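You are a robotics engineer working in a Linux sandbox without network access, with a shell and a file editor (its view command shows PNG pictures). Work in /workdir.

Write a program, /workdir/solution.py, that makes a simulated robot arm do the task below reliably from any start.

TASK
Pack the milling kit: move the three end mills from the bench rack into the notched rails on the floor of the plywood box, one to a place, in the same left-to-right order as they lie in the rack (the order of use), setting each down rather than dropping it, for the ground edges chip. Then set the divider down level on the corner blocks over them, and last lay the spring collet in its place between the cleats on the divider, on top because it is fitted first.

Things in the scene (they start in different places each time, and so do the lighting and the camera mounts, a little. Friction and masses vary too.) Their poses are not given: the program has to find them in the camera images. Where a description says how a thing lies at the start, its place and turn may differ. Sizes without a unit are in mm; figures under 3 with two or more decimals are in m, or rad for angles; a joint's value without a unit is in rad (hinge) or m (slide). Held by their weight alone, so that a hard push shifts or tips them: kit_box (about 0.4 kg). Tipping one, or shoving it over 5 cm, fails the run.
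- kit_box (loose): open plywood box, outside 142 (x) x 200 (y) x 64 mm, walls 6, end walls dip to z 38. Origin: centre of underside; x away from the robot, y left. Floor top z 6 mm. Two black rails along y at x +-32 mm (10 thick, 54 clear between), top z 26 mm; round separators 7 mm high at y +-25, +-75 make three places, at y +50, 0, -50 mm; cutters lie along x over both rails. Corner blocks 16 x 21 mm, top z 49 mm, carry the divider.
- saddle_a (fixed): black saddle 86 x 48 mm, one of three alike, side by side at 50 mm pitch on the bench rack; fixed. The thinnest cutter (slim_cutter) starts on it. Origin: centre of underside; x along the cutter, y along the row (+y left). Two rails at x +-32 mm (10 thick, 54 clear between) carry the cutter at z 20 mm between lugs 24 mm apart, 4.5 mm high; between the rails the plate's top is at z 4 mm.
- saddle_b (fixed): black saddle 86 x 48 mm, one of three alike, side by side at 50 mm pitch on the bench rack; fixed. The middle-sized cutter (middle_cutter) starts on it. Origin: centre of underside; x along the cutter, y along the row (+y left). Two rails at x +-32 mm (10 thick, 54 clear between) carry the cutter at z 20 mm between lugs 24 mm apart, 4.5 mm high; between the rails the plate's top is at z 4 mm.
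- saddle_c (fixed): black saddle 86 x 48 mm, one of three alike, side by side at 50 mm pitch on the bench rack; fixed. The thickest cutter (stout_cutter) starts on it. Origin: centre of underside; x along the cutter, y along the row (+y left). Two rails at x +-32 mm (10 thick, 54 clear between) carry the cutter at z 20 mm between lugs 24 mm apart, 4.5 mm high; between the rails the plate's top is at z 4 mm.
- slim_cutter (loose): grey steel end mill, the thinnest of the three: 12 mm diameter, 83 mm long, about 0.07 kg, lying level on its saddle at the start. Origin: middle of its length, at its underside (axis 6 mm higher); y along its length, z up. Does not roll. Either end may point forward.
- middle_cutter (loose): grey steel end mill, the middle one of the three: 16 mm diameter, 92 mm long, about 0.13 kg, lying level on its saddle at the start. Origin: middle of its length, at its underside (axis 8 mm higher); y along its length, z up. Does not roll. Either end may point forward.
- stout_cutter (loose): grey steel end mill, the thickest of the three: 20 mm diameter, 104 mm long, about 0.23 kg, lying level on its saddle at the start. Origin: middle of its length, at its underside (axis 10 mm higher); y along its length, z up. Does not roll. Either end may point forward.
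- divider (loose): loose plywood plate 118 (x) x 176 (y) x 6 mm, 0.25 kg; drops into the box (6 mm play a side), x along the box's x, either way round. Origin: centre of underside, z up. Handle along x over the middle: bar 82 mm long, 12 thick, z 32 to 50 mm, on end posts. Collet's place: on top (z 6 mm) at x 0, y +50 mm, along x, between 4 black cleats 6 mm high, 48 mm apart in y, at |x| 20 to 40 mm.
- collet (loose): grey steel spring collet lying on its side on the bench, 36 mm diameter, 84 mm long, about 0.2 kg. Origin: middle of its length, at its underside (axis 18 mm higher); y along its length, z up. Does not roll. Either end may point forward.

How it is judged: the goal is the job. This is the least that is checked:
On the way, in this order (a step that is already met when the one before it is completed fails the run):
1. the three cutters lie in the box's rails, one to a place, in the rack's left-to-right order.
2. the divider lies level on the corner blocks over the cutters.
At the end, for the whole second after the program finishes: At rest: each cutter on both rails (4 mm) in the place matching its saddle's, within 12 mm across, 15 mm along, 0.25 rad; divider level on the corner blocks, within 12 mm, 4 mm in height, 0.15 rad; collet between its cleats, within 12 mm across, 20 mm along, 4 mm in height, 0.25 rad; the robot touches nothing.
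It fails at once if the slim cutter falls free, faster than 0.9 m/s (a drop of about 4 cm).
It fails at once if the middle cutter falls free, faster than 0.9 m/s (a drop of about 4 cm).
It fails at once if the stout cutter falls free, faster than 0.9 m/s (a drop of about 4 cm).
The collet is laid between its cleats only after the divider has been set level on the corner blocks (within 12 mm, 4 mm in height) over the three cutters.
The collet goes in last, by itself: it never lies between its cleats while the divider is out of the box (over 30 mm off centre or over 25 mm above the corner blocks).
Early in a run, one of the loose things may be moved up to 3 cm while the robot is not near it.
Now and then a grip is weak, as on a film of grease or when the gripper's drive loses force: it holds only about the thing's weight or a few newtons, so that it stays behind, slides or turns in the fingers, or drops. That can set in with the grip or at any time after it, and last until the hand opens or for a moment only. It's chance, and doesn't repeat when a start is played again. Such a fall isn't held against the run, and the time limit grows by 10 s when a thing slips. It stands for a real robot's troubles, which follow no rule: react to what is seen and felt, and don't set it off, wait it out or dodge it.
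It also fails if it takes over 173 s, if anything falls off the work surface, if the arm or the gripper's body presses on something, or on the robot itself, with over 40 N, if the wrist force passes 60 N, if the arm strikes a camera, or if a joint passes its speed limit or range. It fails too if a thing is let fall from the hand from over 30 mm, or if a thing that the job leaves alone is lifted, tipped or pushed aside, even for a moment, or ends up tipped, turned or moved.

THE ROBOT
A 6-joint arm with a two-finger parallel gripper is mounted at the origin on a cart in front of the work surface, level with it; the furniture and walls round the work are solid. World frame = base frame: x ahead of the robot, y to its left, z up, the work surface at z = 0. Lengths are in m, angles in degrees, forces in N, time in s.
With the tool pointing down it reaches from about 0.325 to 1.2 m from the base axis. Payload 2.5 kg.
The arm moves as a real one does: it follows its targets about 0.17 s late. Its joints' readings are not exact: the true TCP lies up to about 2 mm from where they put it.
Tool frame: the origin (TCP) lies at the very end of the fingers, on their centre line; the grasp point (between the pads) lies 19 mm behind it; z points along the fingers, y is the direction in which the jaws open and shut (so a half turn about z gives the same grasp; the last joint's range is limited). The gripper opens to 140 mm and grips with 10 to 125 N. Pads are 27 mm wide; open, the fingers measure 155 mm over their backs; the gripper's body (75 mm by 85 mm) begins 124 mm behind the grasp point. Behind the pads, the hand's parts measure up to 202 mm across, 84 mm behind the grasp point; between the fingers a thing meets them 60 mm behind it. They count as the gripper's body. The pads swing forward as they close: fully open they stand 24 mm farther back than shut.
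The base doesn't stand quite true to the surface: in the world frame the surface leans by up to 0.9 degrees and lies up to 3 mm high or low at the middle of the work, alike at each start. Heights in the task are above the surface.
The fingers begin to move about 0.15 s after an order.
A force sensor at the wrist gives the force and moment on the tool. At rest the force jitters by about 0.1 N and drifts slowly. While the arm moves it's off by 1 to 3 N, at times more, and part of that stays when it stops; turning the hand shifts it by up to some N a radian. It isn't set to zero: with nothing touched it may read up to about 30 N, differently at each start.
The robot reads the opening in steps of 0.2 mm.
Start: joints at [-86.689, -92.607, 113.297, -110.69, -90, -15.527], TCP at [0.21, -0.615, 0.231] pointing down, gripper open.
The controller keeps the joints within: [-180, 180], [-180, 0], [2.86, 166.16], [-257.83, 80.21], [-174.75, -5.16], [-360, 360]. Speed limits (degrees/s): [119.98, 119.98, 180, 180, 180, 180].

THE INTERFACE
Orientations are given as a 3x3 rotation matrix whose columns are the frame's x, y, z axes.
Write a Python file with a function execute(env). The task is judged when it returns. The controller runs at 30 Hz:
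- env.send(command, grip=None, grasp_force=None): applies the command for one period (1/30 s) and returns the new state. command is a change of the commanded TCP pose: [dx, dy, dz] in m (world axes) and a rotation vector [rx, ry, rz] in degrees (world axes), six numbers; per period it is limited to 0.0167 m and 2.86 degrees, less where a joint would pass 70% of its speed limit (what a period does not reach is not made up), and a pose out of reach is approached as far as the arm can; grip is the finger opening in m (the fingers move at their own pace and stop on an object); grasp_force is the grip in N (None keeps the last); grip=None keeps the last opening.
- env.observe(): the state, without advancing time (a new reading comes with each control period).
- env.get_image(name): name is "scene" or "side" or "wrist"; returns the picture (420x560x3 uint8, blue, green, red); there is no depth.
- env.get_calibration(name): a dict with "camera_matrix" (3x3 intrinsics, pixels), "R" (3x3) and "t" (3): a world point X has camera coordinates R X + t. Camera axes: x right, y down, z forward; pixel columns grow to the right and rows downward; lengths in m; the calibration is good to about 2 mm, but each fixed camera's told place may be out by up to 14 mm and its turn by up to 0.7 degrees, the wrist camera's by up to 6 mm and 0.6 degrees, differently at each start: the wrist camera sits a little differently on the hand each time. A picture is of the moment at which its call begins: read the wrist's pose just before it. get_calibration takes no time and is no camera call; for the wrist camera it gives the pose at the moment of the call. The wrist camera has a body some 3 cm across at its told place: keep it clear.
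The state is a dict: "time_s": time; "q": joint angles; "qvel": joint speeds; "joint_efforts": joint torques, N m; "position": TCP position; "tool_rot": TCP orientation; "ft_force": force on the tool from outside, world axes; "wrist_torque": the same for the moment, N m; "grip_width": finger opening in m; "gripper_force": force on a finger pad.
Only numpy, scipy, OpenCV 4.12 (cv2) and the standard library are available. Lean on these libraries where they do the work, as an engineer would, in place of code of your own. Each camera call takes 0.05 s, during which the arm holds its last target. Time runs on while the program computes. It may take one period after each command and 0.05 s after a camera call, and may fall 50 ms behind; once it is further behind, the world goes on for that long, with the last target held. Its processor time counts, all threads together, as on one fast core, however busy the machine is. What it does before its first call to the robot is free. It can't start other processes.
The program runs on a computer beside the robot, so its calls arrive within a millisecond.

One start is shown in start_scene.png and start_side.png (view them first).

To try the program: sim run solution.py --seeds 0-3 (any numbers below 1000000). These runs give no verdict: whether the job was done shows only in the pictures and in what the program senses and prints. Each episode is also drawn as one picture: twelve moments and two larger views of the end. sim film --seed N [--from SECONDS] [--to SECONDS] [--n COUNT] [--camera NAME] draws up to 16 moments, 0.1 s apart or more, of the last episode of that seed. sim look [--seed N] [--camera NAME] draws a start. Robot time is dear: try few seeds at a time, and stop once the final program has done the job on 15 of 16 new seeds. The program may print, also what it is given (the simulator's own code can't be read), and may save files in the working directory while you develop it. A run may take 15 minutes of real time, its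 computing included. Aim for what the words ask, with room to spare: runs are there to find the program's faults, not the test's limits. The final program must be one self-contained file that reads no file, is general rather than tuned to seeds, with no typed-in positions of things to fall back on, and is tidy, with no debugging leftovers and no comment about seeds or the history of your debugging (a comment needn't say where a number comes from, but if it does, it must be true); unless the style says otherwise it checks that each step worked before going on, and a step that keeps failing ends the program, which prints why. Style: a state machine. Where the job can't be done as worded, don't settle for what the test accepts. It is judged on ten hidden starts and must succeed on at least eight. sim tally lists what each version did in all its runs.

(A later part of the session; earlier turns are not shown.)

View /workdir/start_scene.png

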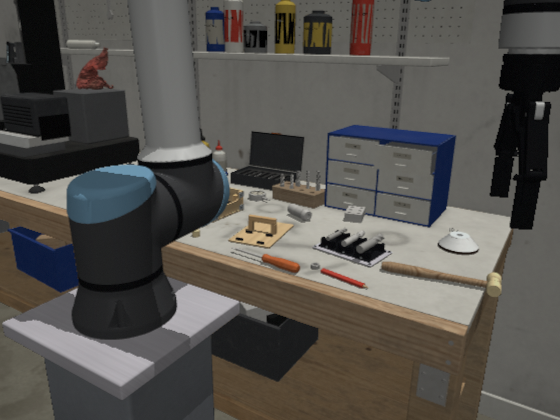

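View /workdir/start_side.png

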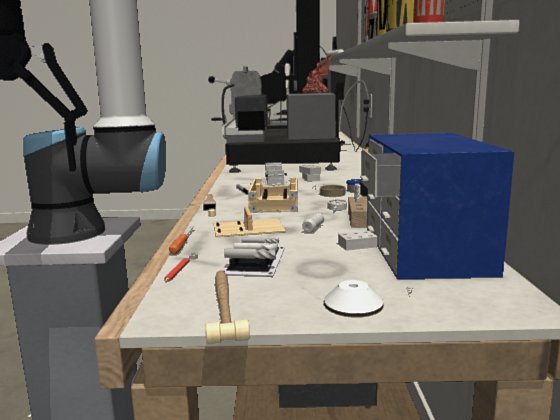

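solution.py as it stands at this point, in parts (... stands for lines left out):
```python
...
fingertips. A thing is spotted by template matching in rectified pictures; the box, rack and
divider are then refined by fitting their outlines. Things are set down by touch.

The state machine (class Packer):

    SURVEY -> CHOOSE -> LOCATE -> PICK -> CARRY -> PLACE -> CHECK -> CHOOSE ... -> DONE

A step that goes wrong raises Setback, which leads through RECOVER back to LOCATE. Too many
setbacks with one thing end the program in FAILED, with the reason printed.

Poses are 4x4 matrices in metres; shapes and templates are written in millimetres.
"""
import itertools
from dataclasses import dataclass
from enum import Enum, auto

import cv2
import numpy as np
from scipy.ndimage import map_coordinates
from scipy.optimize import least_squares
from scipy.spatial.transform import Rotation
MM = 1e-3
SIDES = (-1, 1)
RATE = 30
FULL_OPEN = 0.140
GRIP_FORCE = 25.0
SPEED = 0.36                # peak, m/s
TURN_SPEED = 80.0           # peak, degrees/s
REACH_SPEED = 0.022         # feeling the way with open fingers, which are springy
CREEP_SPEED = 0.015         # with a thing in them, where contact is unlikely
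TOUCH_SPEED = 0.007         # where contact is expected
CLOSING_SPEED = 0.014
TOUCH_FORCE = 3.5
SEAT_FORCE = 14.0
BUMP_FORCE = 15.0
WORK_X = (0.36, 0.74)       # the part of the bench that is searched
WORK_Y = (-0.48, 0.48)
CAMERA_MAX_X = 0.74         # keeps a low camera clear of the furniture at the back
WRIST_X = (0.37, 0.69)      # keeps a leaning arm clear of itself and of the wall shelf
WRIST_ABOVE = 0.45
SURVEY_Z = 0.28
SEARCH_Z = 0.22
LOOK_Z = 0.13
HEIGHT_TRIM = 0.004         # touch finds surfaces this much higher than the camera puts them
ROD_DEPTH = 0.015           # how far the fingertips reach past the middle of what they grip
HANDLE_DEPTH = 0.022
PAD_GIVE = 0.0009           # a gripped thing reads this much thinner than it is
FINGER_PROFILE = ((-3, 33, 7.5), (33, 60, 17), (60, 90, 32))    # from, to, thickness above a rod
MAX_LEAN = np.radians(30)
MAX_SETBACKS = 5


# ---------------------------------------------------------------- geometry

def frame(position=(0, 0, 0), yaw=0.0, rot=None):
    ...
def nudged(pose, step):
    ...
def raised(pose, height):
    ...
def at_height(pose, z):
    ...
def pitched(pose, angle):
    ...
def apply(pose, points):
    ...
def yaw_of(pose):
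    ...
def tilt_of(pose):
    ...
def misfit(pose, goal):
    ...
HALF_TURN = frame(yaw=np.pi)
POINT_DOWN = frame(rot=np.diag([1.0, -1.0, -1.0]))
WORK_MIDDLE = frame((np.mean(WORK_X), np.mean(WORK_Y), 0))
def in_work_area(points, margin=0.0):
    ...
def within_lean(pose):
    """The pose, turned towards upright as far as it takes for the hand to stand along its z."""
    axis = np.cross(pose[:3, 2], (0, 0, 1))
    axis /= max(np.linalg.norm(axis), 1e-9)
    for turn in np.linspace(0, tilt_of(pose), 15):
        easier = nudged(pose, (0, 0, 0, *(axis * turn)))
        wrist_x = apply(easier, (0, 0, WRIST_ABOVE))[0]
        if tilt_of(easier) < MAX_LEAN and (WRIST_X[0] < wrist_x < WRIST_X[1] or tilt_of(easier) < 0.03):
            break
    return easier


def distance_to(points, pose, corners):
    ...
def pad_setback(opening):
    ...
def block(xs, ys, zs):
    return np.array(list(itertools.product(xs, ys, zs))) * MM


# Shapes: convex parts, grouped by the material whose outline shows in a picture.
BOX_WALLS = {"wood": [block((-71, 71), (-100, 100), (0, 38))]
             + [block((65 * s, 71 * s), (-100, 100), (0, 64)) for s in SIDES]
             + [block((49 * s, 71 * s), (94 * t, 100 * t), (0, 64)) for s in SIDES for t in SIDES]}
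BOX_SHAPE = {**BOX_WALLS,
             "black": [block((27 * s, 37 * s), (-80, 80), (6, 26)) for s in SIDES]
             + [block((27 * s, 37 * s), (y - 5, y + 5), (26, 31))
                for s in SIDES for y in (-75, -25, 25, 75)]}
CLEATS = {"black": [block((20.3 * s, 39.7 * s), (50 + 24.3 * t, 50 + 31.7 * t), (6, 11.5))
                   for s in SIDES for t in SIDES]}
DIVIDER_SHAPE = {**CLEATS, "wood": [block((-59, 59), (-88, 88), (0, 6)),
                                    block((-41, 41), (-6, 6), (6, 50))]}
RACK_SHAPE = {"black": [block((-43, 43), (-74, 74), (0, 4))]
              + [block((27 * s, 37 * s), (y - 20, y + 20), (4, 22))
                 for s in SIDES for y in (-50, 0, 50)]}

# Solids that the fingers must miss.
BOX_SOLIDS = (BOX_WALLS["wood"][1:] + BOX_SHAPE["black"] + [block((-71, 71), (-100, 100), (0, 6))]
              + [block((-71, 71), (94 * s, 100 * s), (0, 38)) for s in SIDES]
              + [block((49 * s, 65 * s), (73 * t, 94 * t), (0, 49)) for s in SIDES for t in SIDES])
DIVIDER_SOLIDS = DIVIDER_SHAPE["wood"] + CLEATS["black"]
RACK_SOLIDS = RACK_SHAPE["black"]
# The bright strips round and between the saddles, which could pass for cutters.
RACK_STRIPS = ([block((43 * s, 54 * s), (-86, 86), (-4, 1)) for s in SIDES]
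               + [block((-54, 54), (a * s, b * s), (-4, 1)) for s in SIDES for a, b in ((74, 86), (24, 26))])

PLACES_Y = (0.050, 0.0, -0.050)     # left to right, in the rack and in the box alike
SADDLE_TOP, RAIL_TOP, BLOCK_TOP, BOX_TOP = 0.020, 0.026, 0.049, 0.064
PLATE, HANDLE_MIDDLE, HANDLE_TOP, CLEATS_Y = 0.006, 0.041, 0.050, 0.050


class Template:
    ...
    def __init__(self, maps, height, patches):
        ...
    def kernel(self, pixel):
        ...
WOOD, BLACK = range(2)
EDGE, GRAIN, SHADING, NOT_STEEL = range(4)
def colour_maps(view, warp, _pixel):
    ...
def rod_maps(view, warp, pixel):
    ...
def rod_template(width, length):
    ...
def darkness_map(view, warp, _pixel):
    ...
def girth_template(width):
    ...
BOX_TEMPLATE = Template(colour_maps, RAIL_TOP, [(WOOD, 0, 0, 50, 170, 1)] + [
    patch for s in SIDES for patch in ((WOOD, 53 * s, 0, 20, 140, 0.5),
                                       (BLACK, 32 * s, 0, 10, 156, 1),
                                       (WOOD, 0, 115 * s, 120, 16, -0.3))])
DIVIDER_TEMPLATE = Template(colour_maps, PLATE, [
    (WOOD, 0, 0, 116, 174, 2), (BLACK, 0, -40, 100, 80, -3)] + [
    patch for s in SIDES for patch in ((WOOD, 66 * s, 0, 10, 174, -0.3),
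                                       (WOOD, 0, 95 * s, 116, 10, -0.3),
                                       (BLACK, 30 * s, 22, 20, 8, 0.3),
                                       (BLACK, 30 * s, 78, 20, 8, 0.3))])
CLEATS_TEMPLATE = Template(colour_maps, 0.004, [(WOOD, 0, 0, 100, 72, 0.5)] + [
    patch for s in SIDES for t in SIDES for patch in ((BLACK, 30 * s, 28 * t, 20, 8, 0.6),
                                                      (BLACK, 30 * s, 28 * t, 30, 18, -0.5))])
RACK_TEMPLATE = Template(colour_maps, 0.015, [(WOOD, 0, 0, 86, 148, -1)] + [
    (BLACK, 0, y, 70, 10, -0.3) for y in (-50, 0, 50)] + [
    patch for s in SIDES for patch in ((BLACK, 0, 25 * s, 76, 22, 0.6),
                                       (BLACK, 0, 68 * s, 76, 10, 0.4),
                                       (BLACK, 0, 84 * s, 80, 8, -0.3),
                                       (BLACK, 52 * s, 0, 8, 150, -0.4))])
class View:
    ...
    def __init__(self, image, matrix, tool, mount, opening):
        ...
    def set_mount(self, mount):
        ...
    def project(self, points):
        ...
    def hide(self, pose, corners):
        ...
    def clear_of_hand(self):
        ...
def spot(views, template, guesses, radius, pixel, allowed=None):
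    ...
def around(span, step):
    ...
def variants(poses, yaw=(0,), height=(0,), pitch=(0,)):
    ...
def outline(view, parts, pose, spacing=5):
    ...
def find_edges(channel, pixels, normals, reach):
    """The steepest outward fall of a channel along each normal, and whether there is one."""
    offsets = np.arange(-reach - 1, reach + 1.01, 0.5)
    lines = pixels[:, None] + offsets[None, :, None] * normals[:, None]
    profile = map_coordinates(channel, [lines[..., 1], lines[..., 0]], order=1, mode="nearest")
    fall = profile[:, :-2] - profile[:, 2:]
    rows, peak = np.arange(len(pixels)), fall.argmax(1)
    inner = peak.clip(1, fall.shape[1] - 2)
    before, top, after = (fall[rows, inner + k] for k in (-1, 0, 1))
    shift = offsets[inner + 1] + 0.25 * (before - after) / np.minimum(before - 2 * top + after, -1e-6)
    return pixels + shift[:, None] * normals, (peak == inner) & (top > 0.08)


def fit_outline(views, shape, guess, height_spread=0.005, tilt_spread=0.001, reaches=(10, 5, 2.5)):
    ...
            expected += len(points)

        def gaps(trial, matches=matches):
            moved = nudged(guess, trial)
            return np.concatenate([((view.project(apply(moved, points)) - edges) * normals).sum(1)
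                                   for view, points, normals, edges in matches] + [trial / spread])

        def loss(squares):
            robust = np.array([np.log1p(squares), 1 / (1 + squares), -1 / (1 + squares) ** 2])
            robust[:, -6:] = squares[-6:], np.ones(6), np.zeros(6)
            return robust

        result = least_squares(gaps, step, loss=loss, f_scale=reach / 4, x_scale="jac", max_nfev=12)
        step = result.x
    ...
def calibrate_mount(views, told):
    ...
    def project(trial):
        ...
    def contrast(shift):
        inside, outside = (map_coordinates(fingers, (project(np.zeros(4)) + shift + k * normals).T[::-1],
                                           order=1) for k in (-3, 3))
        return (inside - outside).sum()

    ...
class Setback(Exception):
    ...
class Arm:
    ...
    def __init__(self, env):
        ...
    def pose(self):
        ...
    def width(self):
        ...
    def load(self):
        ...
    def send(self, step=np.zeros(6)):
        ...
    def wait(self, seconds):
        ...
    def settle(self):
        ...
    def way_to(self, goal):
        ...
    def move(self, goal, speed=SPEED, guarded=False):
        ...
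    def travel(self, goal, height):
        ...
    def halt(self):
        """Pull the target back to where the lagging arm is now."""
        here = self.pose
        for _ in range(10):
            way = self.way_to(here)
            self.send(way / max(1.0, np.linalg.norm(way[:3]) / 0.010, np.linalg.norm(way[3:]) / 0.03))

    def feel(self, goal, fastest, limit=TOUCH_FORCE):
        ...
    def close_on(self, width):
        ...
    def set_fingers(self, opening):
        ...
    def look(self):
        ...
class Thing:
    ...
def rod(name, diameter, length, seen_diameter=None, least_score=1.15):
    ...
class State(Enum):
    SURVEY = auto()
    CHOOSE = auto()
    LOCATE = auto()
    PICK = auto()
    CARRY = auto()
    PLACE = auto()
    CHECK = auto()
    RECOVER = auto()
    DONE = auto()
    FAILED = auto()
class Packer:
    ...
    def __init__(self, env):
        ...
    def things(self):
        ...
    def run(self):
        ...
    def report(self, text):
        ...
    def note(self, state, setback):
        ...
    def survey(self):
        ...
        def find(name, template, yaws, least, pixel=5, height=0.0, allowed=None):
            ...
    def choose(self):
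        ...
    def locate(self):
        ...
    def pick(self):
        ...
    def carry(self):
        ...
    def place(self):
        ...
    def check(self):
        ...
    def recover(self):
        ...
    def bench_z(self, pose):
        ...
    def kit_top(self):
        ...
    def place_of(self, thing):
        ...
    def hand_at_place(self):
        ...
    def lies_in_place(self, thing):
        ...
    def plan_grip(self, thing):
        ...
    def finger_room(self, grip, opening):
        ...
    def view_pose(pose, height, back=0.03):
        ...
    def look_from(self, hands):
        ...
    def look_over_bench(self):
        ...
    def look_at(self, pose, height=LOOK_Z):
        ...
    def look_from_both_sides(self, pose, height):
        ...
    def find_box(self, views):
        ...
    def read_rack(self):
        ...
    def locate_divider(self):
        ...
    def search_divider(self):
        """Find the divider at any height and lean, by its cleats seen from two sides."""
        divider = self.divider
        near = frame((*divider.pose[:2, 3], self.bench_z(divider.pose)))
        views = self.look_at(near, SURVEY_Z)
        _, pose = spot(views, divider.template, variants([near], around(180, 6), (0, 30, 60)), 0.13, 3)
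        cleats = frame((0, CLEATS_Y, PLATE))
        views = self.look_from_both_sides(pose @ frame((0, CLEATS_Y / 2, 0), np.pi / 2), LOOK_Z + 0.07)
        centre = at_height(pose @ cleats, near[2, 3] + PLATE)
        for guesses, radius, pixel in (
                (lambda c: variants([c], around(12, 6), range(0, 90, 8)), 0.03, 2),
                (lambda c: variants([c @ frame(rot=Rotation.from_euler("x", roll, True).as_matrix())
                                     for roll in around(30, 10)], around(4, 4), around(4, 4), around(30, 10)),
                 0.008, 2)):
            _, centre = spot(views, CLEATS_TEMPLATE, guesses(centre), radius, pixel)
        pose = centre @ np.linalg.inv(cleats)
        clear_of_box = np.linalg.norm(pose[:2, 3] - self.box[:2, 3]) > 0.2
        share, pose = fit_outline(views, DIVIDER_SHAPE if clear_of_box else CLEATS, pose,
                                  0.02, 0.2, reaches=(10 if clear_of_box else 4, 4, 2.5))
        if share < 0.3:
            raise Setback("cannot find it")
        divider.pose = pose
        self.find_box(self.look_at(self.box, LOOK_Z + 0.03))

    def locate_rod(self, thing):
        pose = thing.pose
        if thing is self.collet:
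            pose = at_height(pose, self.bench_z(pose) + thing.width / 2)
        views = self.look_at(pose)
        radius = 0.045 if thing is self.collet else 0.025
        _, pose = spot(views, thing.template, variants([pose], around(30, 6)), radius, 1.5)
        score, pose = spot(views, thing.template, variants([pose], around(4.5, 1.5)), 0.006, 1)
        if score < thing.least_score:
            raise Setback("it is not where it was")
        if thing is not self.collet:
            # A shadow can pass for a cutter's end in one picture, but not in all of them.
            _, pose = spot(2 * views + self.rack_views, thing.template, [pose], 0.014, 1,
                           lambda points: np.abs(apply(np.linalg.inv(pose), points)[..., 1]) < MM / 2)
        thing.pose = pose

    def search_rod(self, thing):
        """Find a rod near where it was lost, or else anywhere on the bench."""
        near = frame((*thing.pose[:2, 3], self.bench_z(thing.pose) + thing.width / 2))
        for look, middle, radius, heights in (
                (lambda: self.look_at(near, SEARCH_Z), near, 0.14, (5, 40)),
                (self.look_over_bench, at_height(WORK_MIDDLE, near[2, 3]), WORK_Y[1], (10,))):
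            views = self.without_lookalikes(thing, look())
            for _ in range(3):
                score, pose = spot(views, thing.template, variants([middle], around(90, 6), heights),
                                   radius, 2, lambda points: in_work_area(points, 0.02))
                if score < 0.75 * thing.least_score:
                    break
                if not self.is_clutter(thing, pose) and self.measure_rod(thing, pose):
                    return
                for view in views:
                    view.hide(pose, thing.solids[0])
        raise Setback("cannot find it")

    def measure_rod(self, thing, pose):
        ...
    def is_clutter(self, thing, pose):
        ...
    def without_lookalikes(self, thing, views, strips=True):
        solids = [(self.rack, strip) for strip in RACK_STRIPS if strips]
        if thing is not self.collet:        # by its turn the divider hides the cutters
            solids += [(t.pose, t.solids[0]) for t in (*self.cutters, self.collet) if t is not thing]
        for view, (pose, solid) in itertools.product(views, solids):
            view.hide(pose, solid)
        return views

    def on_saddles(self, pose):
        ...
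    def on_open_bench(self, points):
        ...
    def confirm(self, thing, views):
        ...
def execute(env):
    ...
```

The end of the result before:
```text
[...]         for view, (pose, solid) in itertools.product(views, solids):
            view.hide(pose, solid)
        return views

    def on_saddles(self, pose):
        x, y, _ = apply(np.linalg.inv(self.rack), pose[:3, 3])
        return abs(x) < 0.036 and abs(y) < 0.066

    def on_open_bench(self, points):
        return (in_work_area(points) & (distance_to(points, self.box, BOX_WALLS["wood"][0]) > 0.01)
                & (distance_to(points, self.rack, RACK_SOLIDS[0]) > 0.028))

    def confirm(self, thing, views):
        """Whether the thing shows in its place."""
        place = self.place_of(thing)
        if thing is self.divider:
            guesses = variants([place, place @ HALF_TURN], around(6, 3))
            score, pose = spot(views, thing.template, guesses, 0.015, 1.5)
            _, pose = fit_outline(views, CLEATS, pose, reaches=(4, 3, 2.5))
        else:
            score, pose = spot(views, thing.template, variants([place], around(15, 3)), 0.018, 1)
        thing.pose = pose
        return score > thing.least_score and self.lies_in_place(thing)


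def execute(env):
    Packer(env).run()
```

```bash
cd /workdir; python3 - <<'E'
s=open('solution.py').read()
def rep(a,b,n=1):
    global s
    assert s.count(a)>=1,a
    s=s.replace(a,b)
def cut(a,b,new):
    global s
    i=s.index(a);j=s.index(b,i);s=s[:i]+new+s[j:]
cut("        _, pose = spot(views, divider.template, variants([near], around(180","        clear_of_box =",'''        guesses = variants([near], around(180, 6), (0, 30, 60))
        _, pose = spot(views, divider.template, guesses, 0.13, 3)
        views = self.look_from_both_sides(pose @ frame((0, CLEATS_Y / 2, 0), np.pi / 2), 0.2)
        to_cleats = frame((0, CLEATS_Y, PLATE))
        cleats = at_height(pose @ to_cleats, near[2, 3] + PLATE)
        guesses = variants([cleats], around(12, 6), range(0, 90, 8))
        _, cleats = spot(views, CLEATS_TEMPLATE, guesses, 0.03, 2)
        rolls = [cleats @ frame(rot=Rotation.from_euler("x", roll, degrees=True).as_matrix())
                 for roll in around(30, 10)]
        guesses = variants(rolls, around(4, 4), around(4, 4), around(30, 10))
        _, cleats = spot(views, CLEATS_TEMPLATE, guesses, 0.008, 2)
        pose = cleats @ np.linalg.inv(to_cleats)
''')
rep('''        if tilt_of(easier) < MAX_LEAN and (WRIST_X[0] < wrist_x < WRIST_X[1] or tilt_of(easier) < 0.03):
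''','''        lean = tilt_of(easier)
        if lean < 0.03 or (lean < MAX_LEAN and WRIST_X[0] < wrist_x < WRIST_X[1]):
''')
rep('''(-4, 1)) for s in SIDES for a, b in ((74, 86), (24, 26))])''','''(-4, 1))
                  for s in SIDES for a, b in ((74, 86), (24, 26))])''')
rep('''                   for s in SIDES for t in SIDES]}
DIVIDER_SHAPE''','''                    for s in SIDES for t in SIDES]}
DIVIDER_SHAPE''')
rep('''    shift = offsets[inner + 1] + 0.25 * (before - after) / np.minimum(before - 2 * top + after, -1e-6)
''','''    bend = np.minimum(before - 2 * top + after, -1e-6)
    shift = offsets[inner + 1] + 0.25 * (before - after) / bend
''')
rep('''        inside, outside = (map_coordinates(fingers, (project(np.zeros(4)) + shift + k * normals).T[::-1],
                                           order=1) for k in (-3, 3))
''','''        pixels = project(np.zeros(4)) + shift
        inside, outside = (map_coordinates(fingers, (pixels + k * normals).T[::-1], order=1)
                           for k in (-3, 3))
''')
rep('''            self.send(way / max(1.0, np.linalg.norm(way[:3]) / 0.010, np.linalg.norm(way[3:]) / 0.03))
''','''            periods = max(1.0, np.linalg.norm(way[:3]) / 0.010, np.linalg.norm(way[3:]) / 0.03)
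            self.send(way / periods)
''')
rep('''            _, pose = spot(2 * views + self.rack_views, thing.template, [pose], 0.014, 1,
                           lambda points: np.abs(apply(np.linalg.inv(pose), points)[..., 1]) < MM / 2)
''','''            to_rod = np.linalg.inv(pose)
            _, pose = spot(2 * views + self.rack_views, thing.template, [pose], 0.014, 1,
                           lambda points: np.abs(apply(to_rod, points)[..., 1]) < MM / 2)
''')
rep('''                score, pose = spot(views, thing.template, variants([middle], around(90, 6), heights),
                                   radius, 2, lambda points: in_work_area(points, 0.02))
''','''                score, pose = spot(views, thing.template, guesses, radius, 2,
                                   lambda points: in_work_area(points, 0.02))
''')
rep('''            views = self.without_lookalikes(thing, look())
''','''            views = self.without_lookalikes(thing, look())
            guesses = variants([middle], around(90, 6), heights)
''')
rep('''            solids += [(t.pose, t.solids[0]) for t in (*self.cutters, self.collet) if t is not thing]
''','''            rods = (*self.cutters, self.collet)
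            solids += [(other.pose, other.solids[0]) for other in rods if other is not thing]
''')
rep('''        def loss(squares):
''','''        def loss(squares):      # Cauchy for the edges, plain squares for the six priors
''')
rep("A step that goes wrong raises Setback, which leads through RECOVER back to LOCATE. Too many\nsetbacks with one thing end the program in FAILED, with the reason printed.",
"A step that goes wrong raises Setback and leads to RECOVER: a thing that is still held is\ncarried again, one that is lost is searched for. Too many setbacks with one thing end the\nprogram in FAILED, with the reason printed.")
rep("Poses are 4x4 matrices in metres; shapes and templates are written in millimetres.","Poses are 4x4 matrices in metres; shapes and templates are written in millimetres. A \"rod\" is\na cutter or the collet.")
rep("FINGER_PROFILE = ((-3, 33, 7.5), (33, 60, 17), (60, 90, 32))    # from, to, thickness above a rod","# A finger's thickness by height over a gripped rod's axis: (from, to, thickness) in mm.\nFINGER_PROFILE = ((-3, 33, 7.5), (33, 60, 17), (60, 90, 32))")
open('solution.py','w').write(s)
E
awk 'length>101{print FILENAME": "FNR}' solution.py; sed -n '/^class Arm/,/    def check/p' solution.py; sim run solution.py --seeds 100-103
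```

```text
class Arm:
    """Smooth moves, guarded moves and the gripper. Watches a held thing all the time."""

    def __init__(self, env):
        self.env = env
        self.state = env.observe()
        self.target = self.pose
        self.opening = FULL_OPEN
        self.held_width = None
        told = env.get_calibration("wrist")
        self.matrix = np.array(told["camera_matrix"])
        self.mount = np.linalg.inv(frame(told["t"], rot=told["R"]) @ self.pose)

    @property
    def pose(self):
        return frame(self.state["position"], rot=self.state["tool_rot"])

    @property
    def width(self):
        return self.state["grip_width"]

    @property
    def load(self):
        return np.array(self.state["ft_force"])

    def send(self, step=np.zeros(6)):
        self.state = self.env.send(np.r_[step[:3], np.degrees(step[3:])], self.opening, GRIP_FORCE)
        self.target = nudged(self.target, step)
        if self.held_width is not None and self.width < self.held_width - 5 * MM:
            self.held_width = None
            raise Setback("it slipped out of the fingers")

    def wait(self, seconds):
        for _ in range(round(seconds * RATE)):
            self.send()

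    def settle(self):
        """Let the arm and the fingers arrive, and take note of any motion that was cut short."""
        self.wait(0.27)
        for _ in range(2 * RATE):
            if self.held_width is not None or abs(self.width - self.opening) < MM:
                break
            self.send()
        lag = self.way_to(self.pose)
        if np.linalg.norm(lag[:3]) > 2 * MM or np.linalg.norm(lag[3:]) > 0.012:
            self.wait(0.4)
            self.target = self.pose

    def way_to(self, goal):
        turn = Rotation.from_matrix(goal[:3, :3] @ self.target[:3, :3].T).as_rotvec()
        return np.r_[goal[:3, 3] - self.target[:3, 3], turn]

    def move(self, goal, speed=SPEED, guarded=False):
        way, start = self.way_to(goal), self.load
        distance = np.linalg.norm(way[:3])
        if distance < 0.1 * MM and np.linalg.norm(way[3:]) < 1e-3:
            return
        seconds = max(np.pi / 2 * distance / speed, 2.2 * np.sqrt(distance), 0.2,
                      np.pi / 2 * np.degrees(np.linalg.norm(way[3:])) / TURN_SPEED)
        progress = (1 - np.cos(np.linspace(0, np.pi, int(seconds * RATE) + 2))) / 2
        for share in np.diff(progress):
            self.send(way * share)
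            if guarded and np.linalg.norm(self.load - start) > BUMP_FORCE:
                self.halt()
                raise Setback("bumped into something")

    def travel(self, goal, height):
        """Go to the goal, passing no lower than the height on the way."""
        if self.target[2, 3] < height - 2 * MM:
            self.move(at_height(self.target, height))
        above = at_height(goal, max(height, goal[2, 3]))
        if abs(yaw_of(goal) - yaw_of(self.target)) > 0.95 * np.pi:      # do not wind the wrist up
            halfway = (above[:3, 3] + self.target[:3, 3]) / 2
            self.move(frame(halfway, (yaw_of(goal) + yaw_of(self.target)) / 2) @ POINT_DOWN)
        self.move(above)
        self.move(goal)

    def halt(self):
        """Pull the target back to where the lagging arm is now."""
        here = self.pose
        for _ in range(10):
            way = self.way_to(here)
            periods = max(1.0, np.linalg.norm(way[:3]) / 0.010, np.linalg.norm(way[3:]) / 0.03)
            self.send(way / periods)

    def feel(self, goal, fastest, limit=TOUCH_FORCE):
        """Creep to the goal, ever slower, until something pushes up. Returns whether it did."""
        self.settle()
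        start, spare = self.load, 6
        while spare:
            way = self.way_to(goal)
            left = np.linalg.norm(way[:3])
            stride = np.clip(0.85 * left, TOUCH_SPEED, fastest) / RATE
            self.send(way * stride / max(left, stride))
            spare -= left < stride
            if self.load[2] - start[2] > limit:
                self.halt()
                return True
        return False

    def close_on(self, width):
        """Close gently, giving way to any load that builds up against a thing that is stuck."""
        free_load = self.load
        openings = np.arange(width + 7 * MM, width - 2 * MM, -CLOSING_SPEED / RATE)
        for self.opening in [openings[0]] * 2 + list(openings) + [0.0] * 12:
            excess = self.load - free_load
            self.send(np.r_[excess * 0.01 * MM * (np.linalg.norm(excess) > 5.0), np.zeros(3)])

    def set_fingers(self, opening):
        """Order an opening and wait until the fingers have stopped."""
        self.opening, self.held_width = opening, None
        widths = []
        while len(widths) < 3 * RATE and (len(widths) < 10 or np.ptp(widths[-5:]) > 0.3 * MM):
            self.send()
            widths.append(self.width)

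    def look(self):
        self.settle()
        self.state = self.env.observe()
        tool = raised(self.pose, HEIGHT_TRIM)
        return View(self.env.get_image("wrist"), self.matrix, tool, self.mount, self.width)


# ---------------------------------------------------------------- the job

@dataclass(eq=False)
class Thing:
    """A thing to pack. A rod's pose is at the middle of its axis, with x along it."""
    name: str
    width: float                    # between the fingers
    template: Template
    solids: list
    least_score: float              # a poorer match of the template is something else
    place_y: float = 0.0
    pose: np.ndarray = None
    strayed: bool = False           # it may lie anywhere near its pose, and not level
    packed: bool = False
    setbacks: int = 0


def rod(name, diameter, length, seen_diameter=None, least_score=1.15):
    r, half = diameter / 2, length / 2
    return Thing(name, diameter * MM, rod_template(seen_diameter or diameter, length),
                 [block((-half, half), (-r, r), (-r, r))], least_score)


class State(Enum):
    SURVEY = auto()
    CHOOSE = auto()
    LOCATE = auto()
    PICK = auto()
    CARRY = auto()
    PLACE = auto()
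    CHECK = auto()
    RECOVER = auto()
    DONE = auto()
    FAILED = auto()


class Packer:
    """The state machine: one method for each state, which returns the next state."""

    def __init__(self, env):
        self.arm = Arm(env)
        self.cutters = [rod("slim cutter", 12, 83), rod("middle cutter", 16, 92),
                        rod("stout cutter", 20, 104)]
        self.divider = Thing("divider", 12 * MM, DIVIDER_TEMPLATE, DIVIDER_SOLIDS, 1.2)
        self.collet = rod("collet", 36, 84, seen_diameter=31, least_score=0.9)
        self.box = self.rack = self.thing = self.in_hand = self.trouble = None
        self.bench_points, self.first_views, self.rack_views = {}, [], []

    @property
    def things(self):
        return [*self.cutters, self.divider, self.collet]

    def run(self):
        steps = {State.SURVEY: self.survey, State.CHOOSE: self.choose, State.LOCATE: self.locate,
                 State.PICK: self.pick, State.CARRY: self.carry, State.PLACE: self.place,
                 State.CHECK: self.check, State.RECOVER: self.recover}
        state = State.SURVEY
        while state in steps:
            try:
                state = steps[state]()
            except Setback as setback:
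                state = self.note(state, setback)
        self.report("the kit is packed" if state is State.DONE else f"giving up: {self.trouble}")

    def report(self, text):
        print(f"{self.arm.state['time_s']:6.1f} s  {text}")

    def note(self, state, setback):
        self.trouble = f"{state.name} {self.thing.name if self.thing else 'the bench'}: {setback}"
        self.report(self.trouble)
        if self.thing is None:
            return State.FAILED
        self.thing.setbacks += 1
        return State.FAILED if self.thing.setbacks > MAX_SETBACKS else State.RECOVER

    # ------------------------------------------------------------ states

    def survey(self):
        """Photograph the bench, calibrate the camera and find everything."""
        views = self.first_views = self.look_over_bench()
        self.arm.mount = calibrate_mount(views, self.arm.mount)
        for view in views:
            view.set_mount(self.arm.mount)

        def find(name, template, yaws, least, pixel=5, height=0.0, allowed=None):
            guesses = variants([raised(WORK_MIDDLE, height)], yaws)
            score, pose = spot(views, template, guesses, WORK_Y[1], pixel, allowed)
            if score < least:
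                raise Setback(f"no {name} in sight")
            return pose

        self.box = find("box", BOX_TEMPLATE, around(40, 8), 1.8)
        self.rack = find("rack", RACK_TEMPLATE, around(40, 8), 0.6)
        self.divider.pose = find("divider", DIVIDER_TEMPLATE, around(180, 8), 1.2)
        self.collet.pose = find("collet", self.collet.template, around(90, 7.5), 0.4, 2.5,
                                self.collet.width / 2, self.on_open_bench)
        self.read_rack()
        return State.CHOOSE

    def choose(self):
        waiting = [thing for thing in self.things if not thing.packed]
        if not waiting:
            return State.DONE
        self.thing = waiting[0]
        return State.LOCATE

    def locate(self):
        """Measure the thing from close up: it may have been moved, or have fallen."""
        thing = self.thing
        if thing is self.divider and thing.strayed:
            self.search_divider()
        elif thing is self.divider:
            self.locate_divider()
        elif thing.strayed:
            self.search_rod(thing)
        else:
            self.locate_rod(thing)
        if thing.strayed and self.lies_in_place(thing):
            self.report(f"{thing.name} is found in its place")
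            thing.packed, thing.strayed = True, False
            return State.CHOOSE
        return State.PICK

    def pick(self):
        arm, thing = self.arm, self.thing
        grip, opening = self.plan_grip(thing)
        depth = HANDLE_DEPTH if thing is self.divider else ROD_DEPTH
        hand = grip @ POINT_DOWN @ frame((0, 0, depth + pad_setback(thing.width)))
        arm.opening = opening
        arm.travel(hand @ frame((0, 0, -0.065)), self.kit_top() + 0.02)
        if not thing.strayed and thing is not self.collet:      # nothing else lies close by
            arm.settle()
            arm.move(hand @ frame((0, 0, -0.005)), 0.1, guarded=True)
        # The pads swing forward as they close: feel that there is room for that beneath them.
        room = pad_setback(opening) - pad_setback(thing.width) + 1.5 * MM
        arm.feel(hand @ frame((0, 0, room)), REACH_SPEED)
        arm.move(arm.target @ frame((0, 0, -room)))
        if (np.linalg.inv(grip) @ arm.target)[2, 3] > 2 * MM:
            raise Setback("the fingers met something on the way down")
        arm.close_on(thing.width)
        if abs(arm.width + PAD_GIVE - thing.width) > 2 * MM:
            raise Setback(f"the fingers closed to {arm.width / MM:.0f} mm")
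        arm.held_width = arm.width
        # The jaws centre the thing and square it to themselves.
        relative = np.linalg.inv(grip) @ thing.pose
        square = nudged(np.eye(4), (0, 0, 0, np.arctan2(relative[1, 2], relative[2, 2]), 0, 0))
        x, _, z = (np.linalg.inv(arm.pose) @ grip)[:3, 3]
        self.in_hand = frame((x, 0, z)) @ POINT_DOWN @ square @ relative
        return State.CARRY

    def carry(self):
        """Bring the thing over its place, with a fresh look at the box unless it blocks the view."""
        arm, thing = self.arm, self.thing
        height = self.kit_top() + (0.065 if thing is self.divider else 0.04)
        arm.move(raised(arm.target, 0.02), 0.06, guarded=True)
        if thing is not self.divider:
            arm.travel(self.view_pose(self.box, max(height, 0.115), back=0.06), height)
            self.find_box([arm.look()])
        arm.travel(at_height(self.hand_at_place(), height), height)
        return State.PLACE

    def place(self):
        """Lower the thing until it is felt to rest, and only then let go."""
        arm, thing = self.arm, self.thing
        hand = self.hand_at_place()
        arm.move(raised(hand, 0.045), 0.08, guarded=True)
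        if not arm.feel(raised(hand, -0.008), CREEP_SPEED):
            raise Setback("felt nothing under it")
        if arm.pose[2, 3] > hand[2, 3] + 6 * MM:
            # It has slid or turned in the fingers: pressing on brings it level.
            arm.feel(hand, TOUCH_SPEED, SEAT_FORCE)
        thing.pose, thing.strayed, self.in_hand = arm.pose @ self.in_hand, False, None
        arm.set_fingers(arm.held_width + 0.014)
        arm.move(at_height(arm.target, self.kit_top() + 0.01), 0.2)
        return State.CHECK

    def check(self):
seed 100: ran (101.53 s, 2.13 s of it while the program computed)
  peaks (forces smoothed over 0.04 s; joint_speed as a share of its limit): {'wrist_N': 20.75, 'joint_speed': 0.42}
  printed:
      25.6 s  slim cutter is packed
      44.4 s  stout cutter is packed
      64.0 s  middle cutter is packed
      80.9 s  divider is packed
     100.2 s  collet is packed
     100.2 s  the kit is packed
seed 101: ran (138.79 s, 3.31 s of it while the program computed)
  peaks (forces smoothed over 0.04 s; joint_speed as a share of its limit): {'wrist_N': 21.52, 'joint_speed': 0.44}
  printed:
      27.3 s  slim cutter is packed
      46.6 s  stout cutter is packed
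      66.7 s  middle cutter is packed
      75.7 s  CARRY divider: it slipped out of the fingers
     102.0 s  divider is packed
     112.7 s  CARRY collet: it slipped out of the fingers
     137.4 s  collet is packed
     137.4 s  the kit is packed
seed 102: ran (85.72 s, 1.78 s of it while the program computed)
  peaks (forces smoothed over 0.04 s; joint_speed as a share of its limit): {'wrist_N': 8.54, 'joint_speed': 0.33}
  printed:
      24.9 s  middle cutter is packed
      41.2 s  PLACE slim cutter: felt nothing under it
      49.8 s  PLACE slim cutter: felt nothing under it
      58.5 s  PLACE slim cutter: felt nothing under it
      67.1 s  PLACE slim cutter: felt nothing under it
      75.8 s  PLACE slim cutter: felt nothing under it
      84.4 s  PLACE slim cutter: felt nothing under it
      84.4 s  giving up: PLACE slim cutter: felt nothing under it
seed 103: ran (106.62 s, 1.99 s of it while the program computed)
  peaks (forces smoothed over 0.04 s; joint_speed as a share of its limit): {'wrist_N': 10.79, 'joint_speed': 0.44}
  printed:
      27.6 s  middle cutter is packed
      47.1 s  stout cutter is packed
      67.8 s  slim cutter is packed
      84.7 s  divider is packed
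     105.3 s  collet is packed
     105.3 s  the kit is packed
seed 100 drawn, picture: /workdir/pics/film_32_100.png
seed 101 drawn, picture: /workdir/pics/film_32_101.png
seed 102 drawn, picture: /workdir/pics/film_32_102.png
seed 103 drawn, picture: /workdir/pics/film_32_103.png
4 run
```

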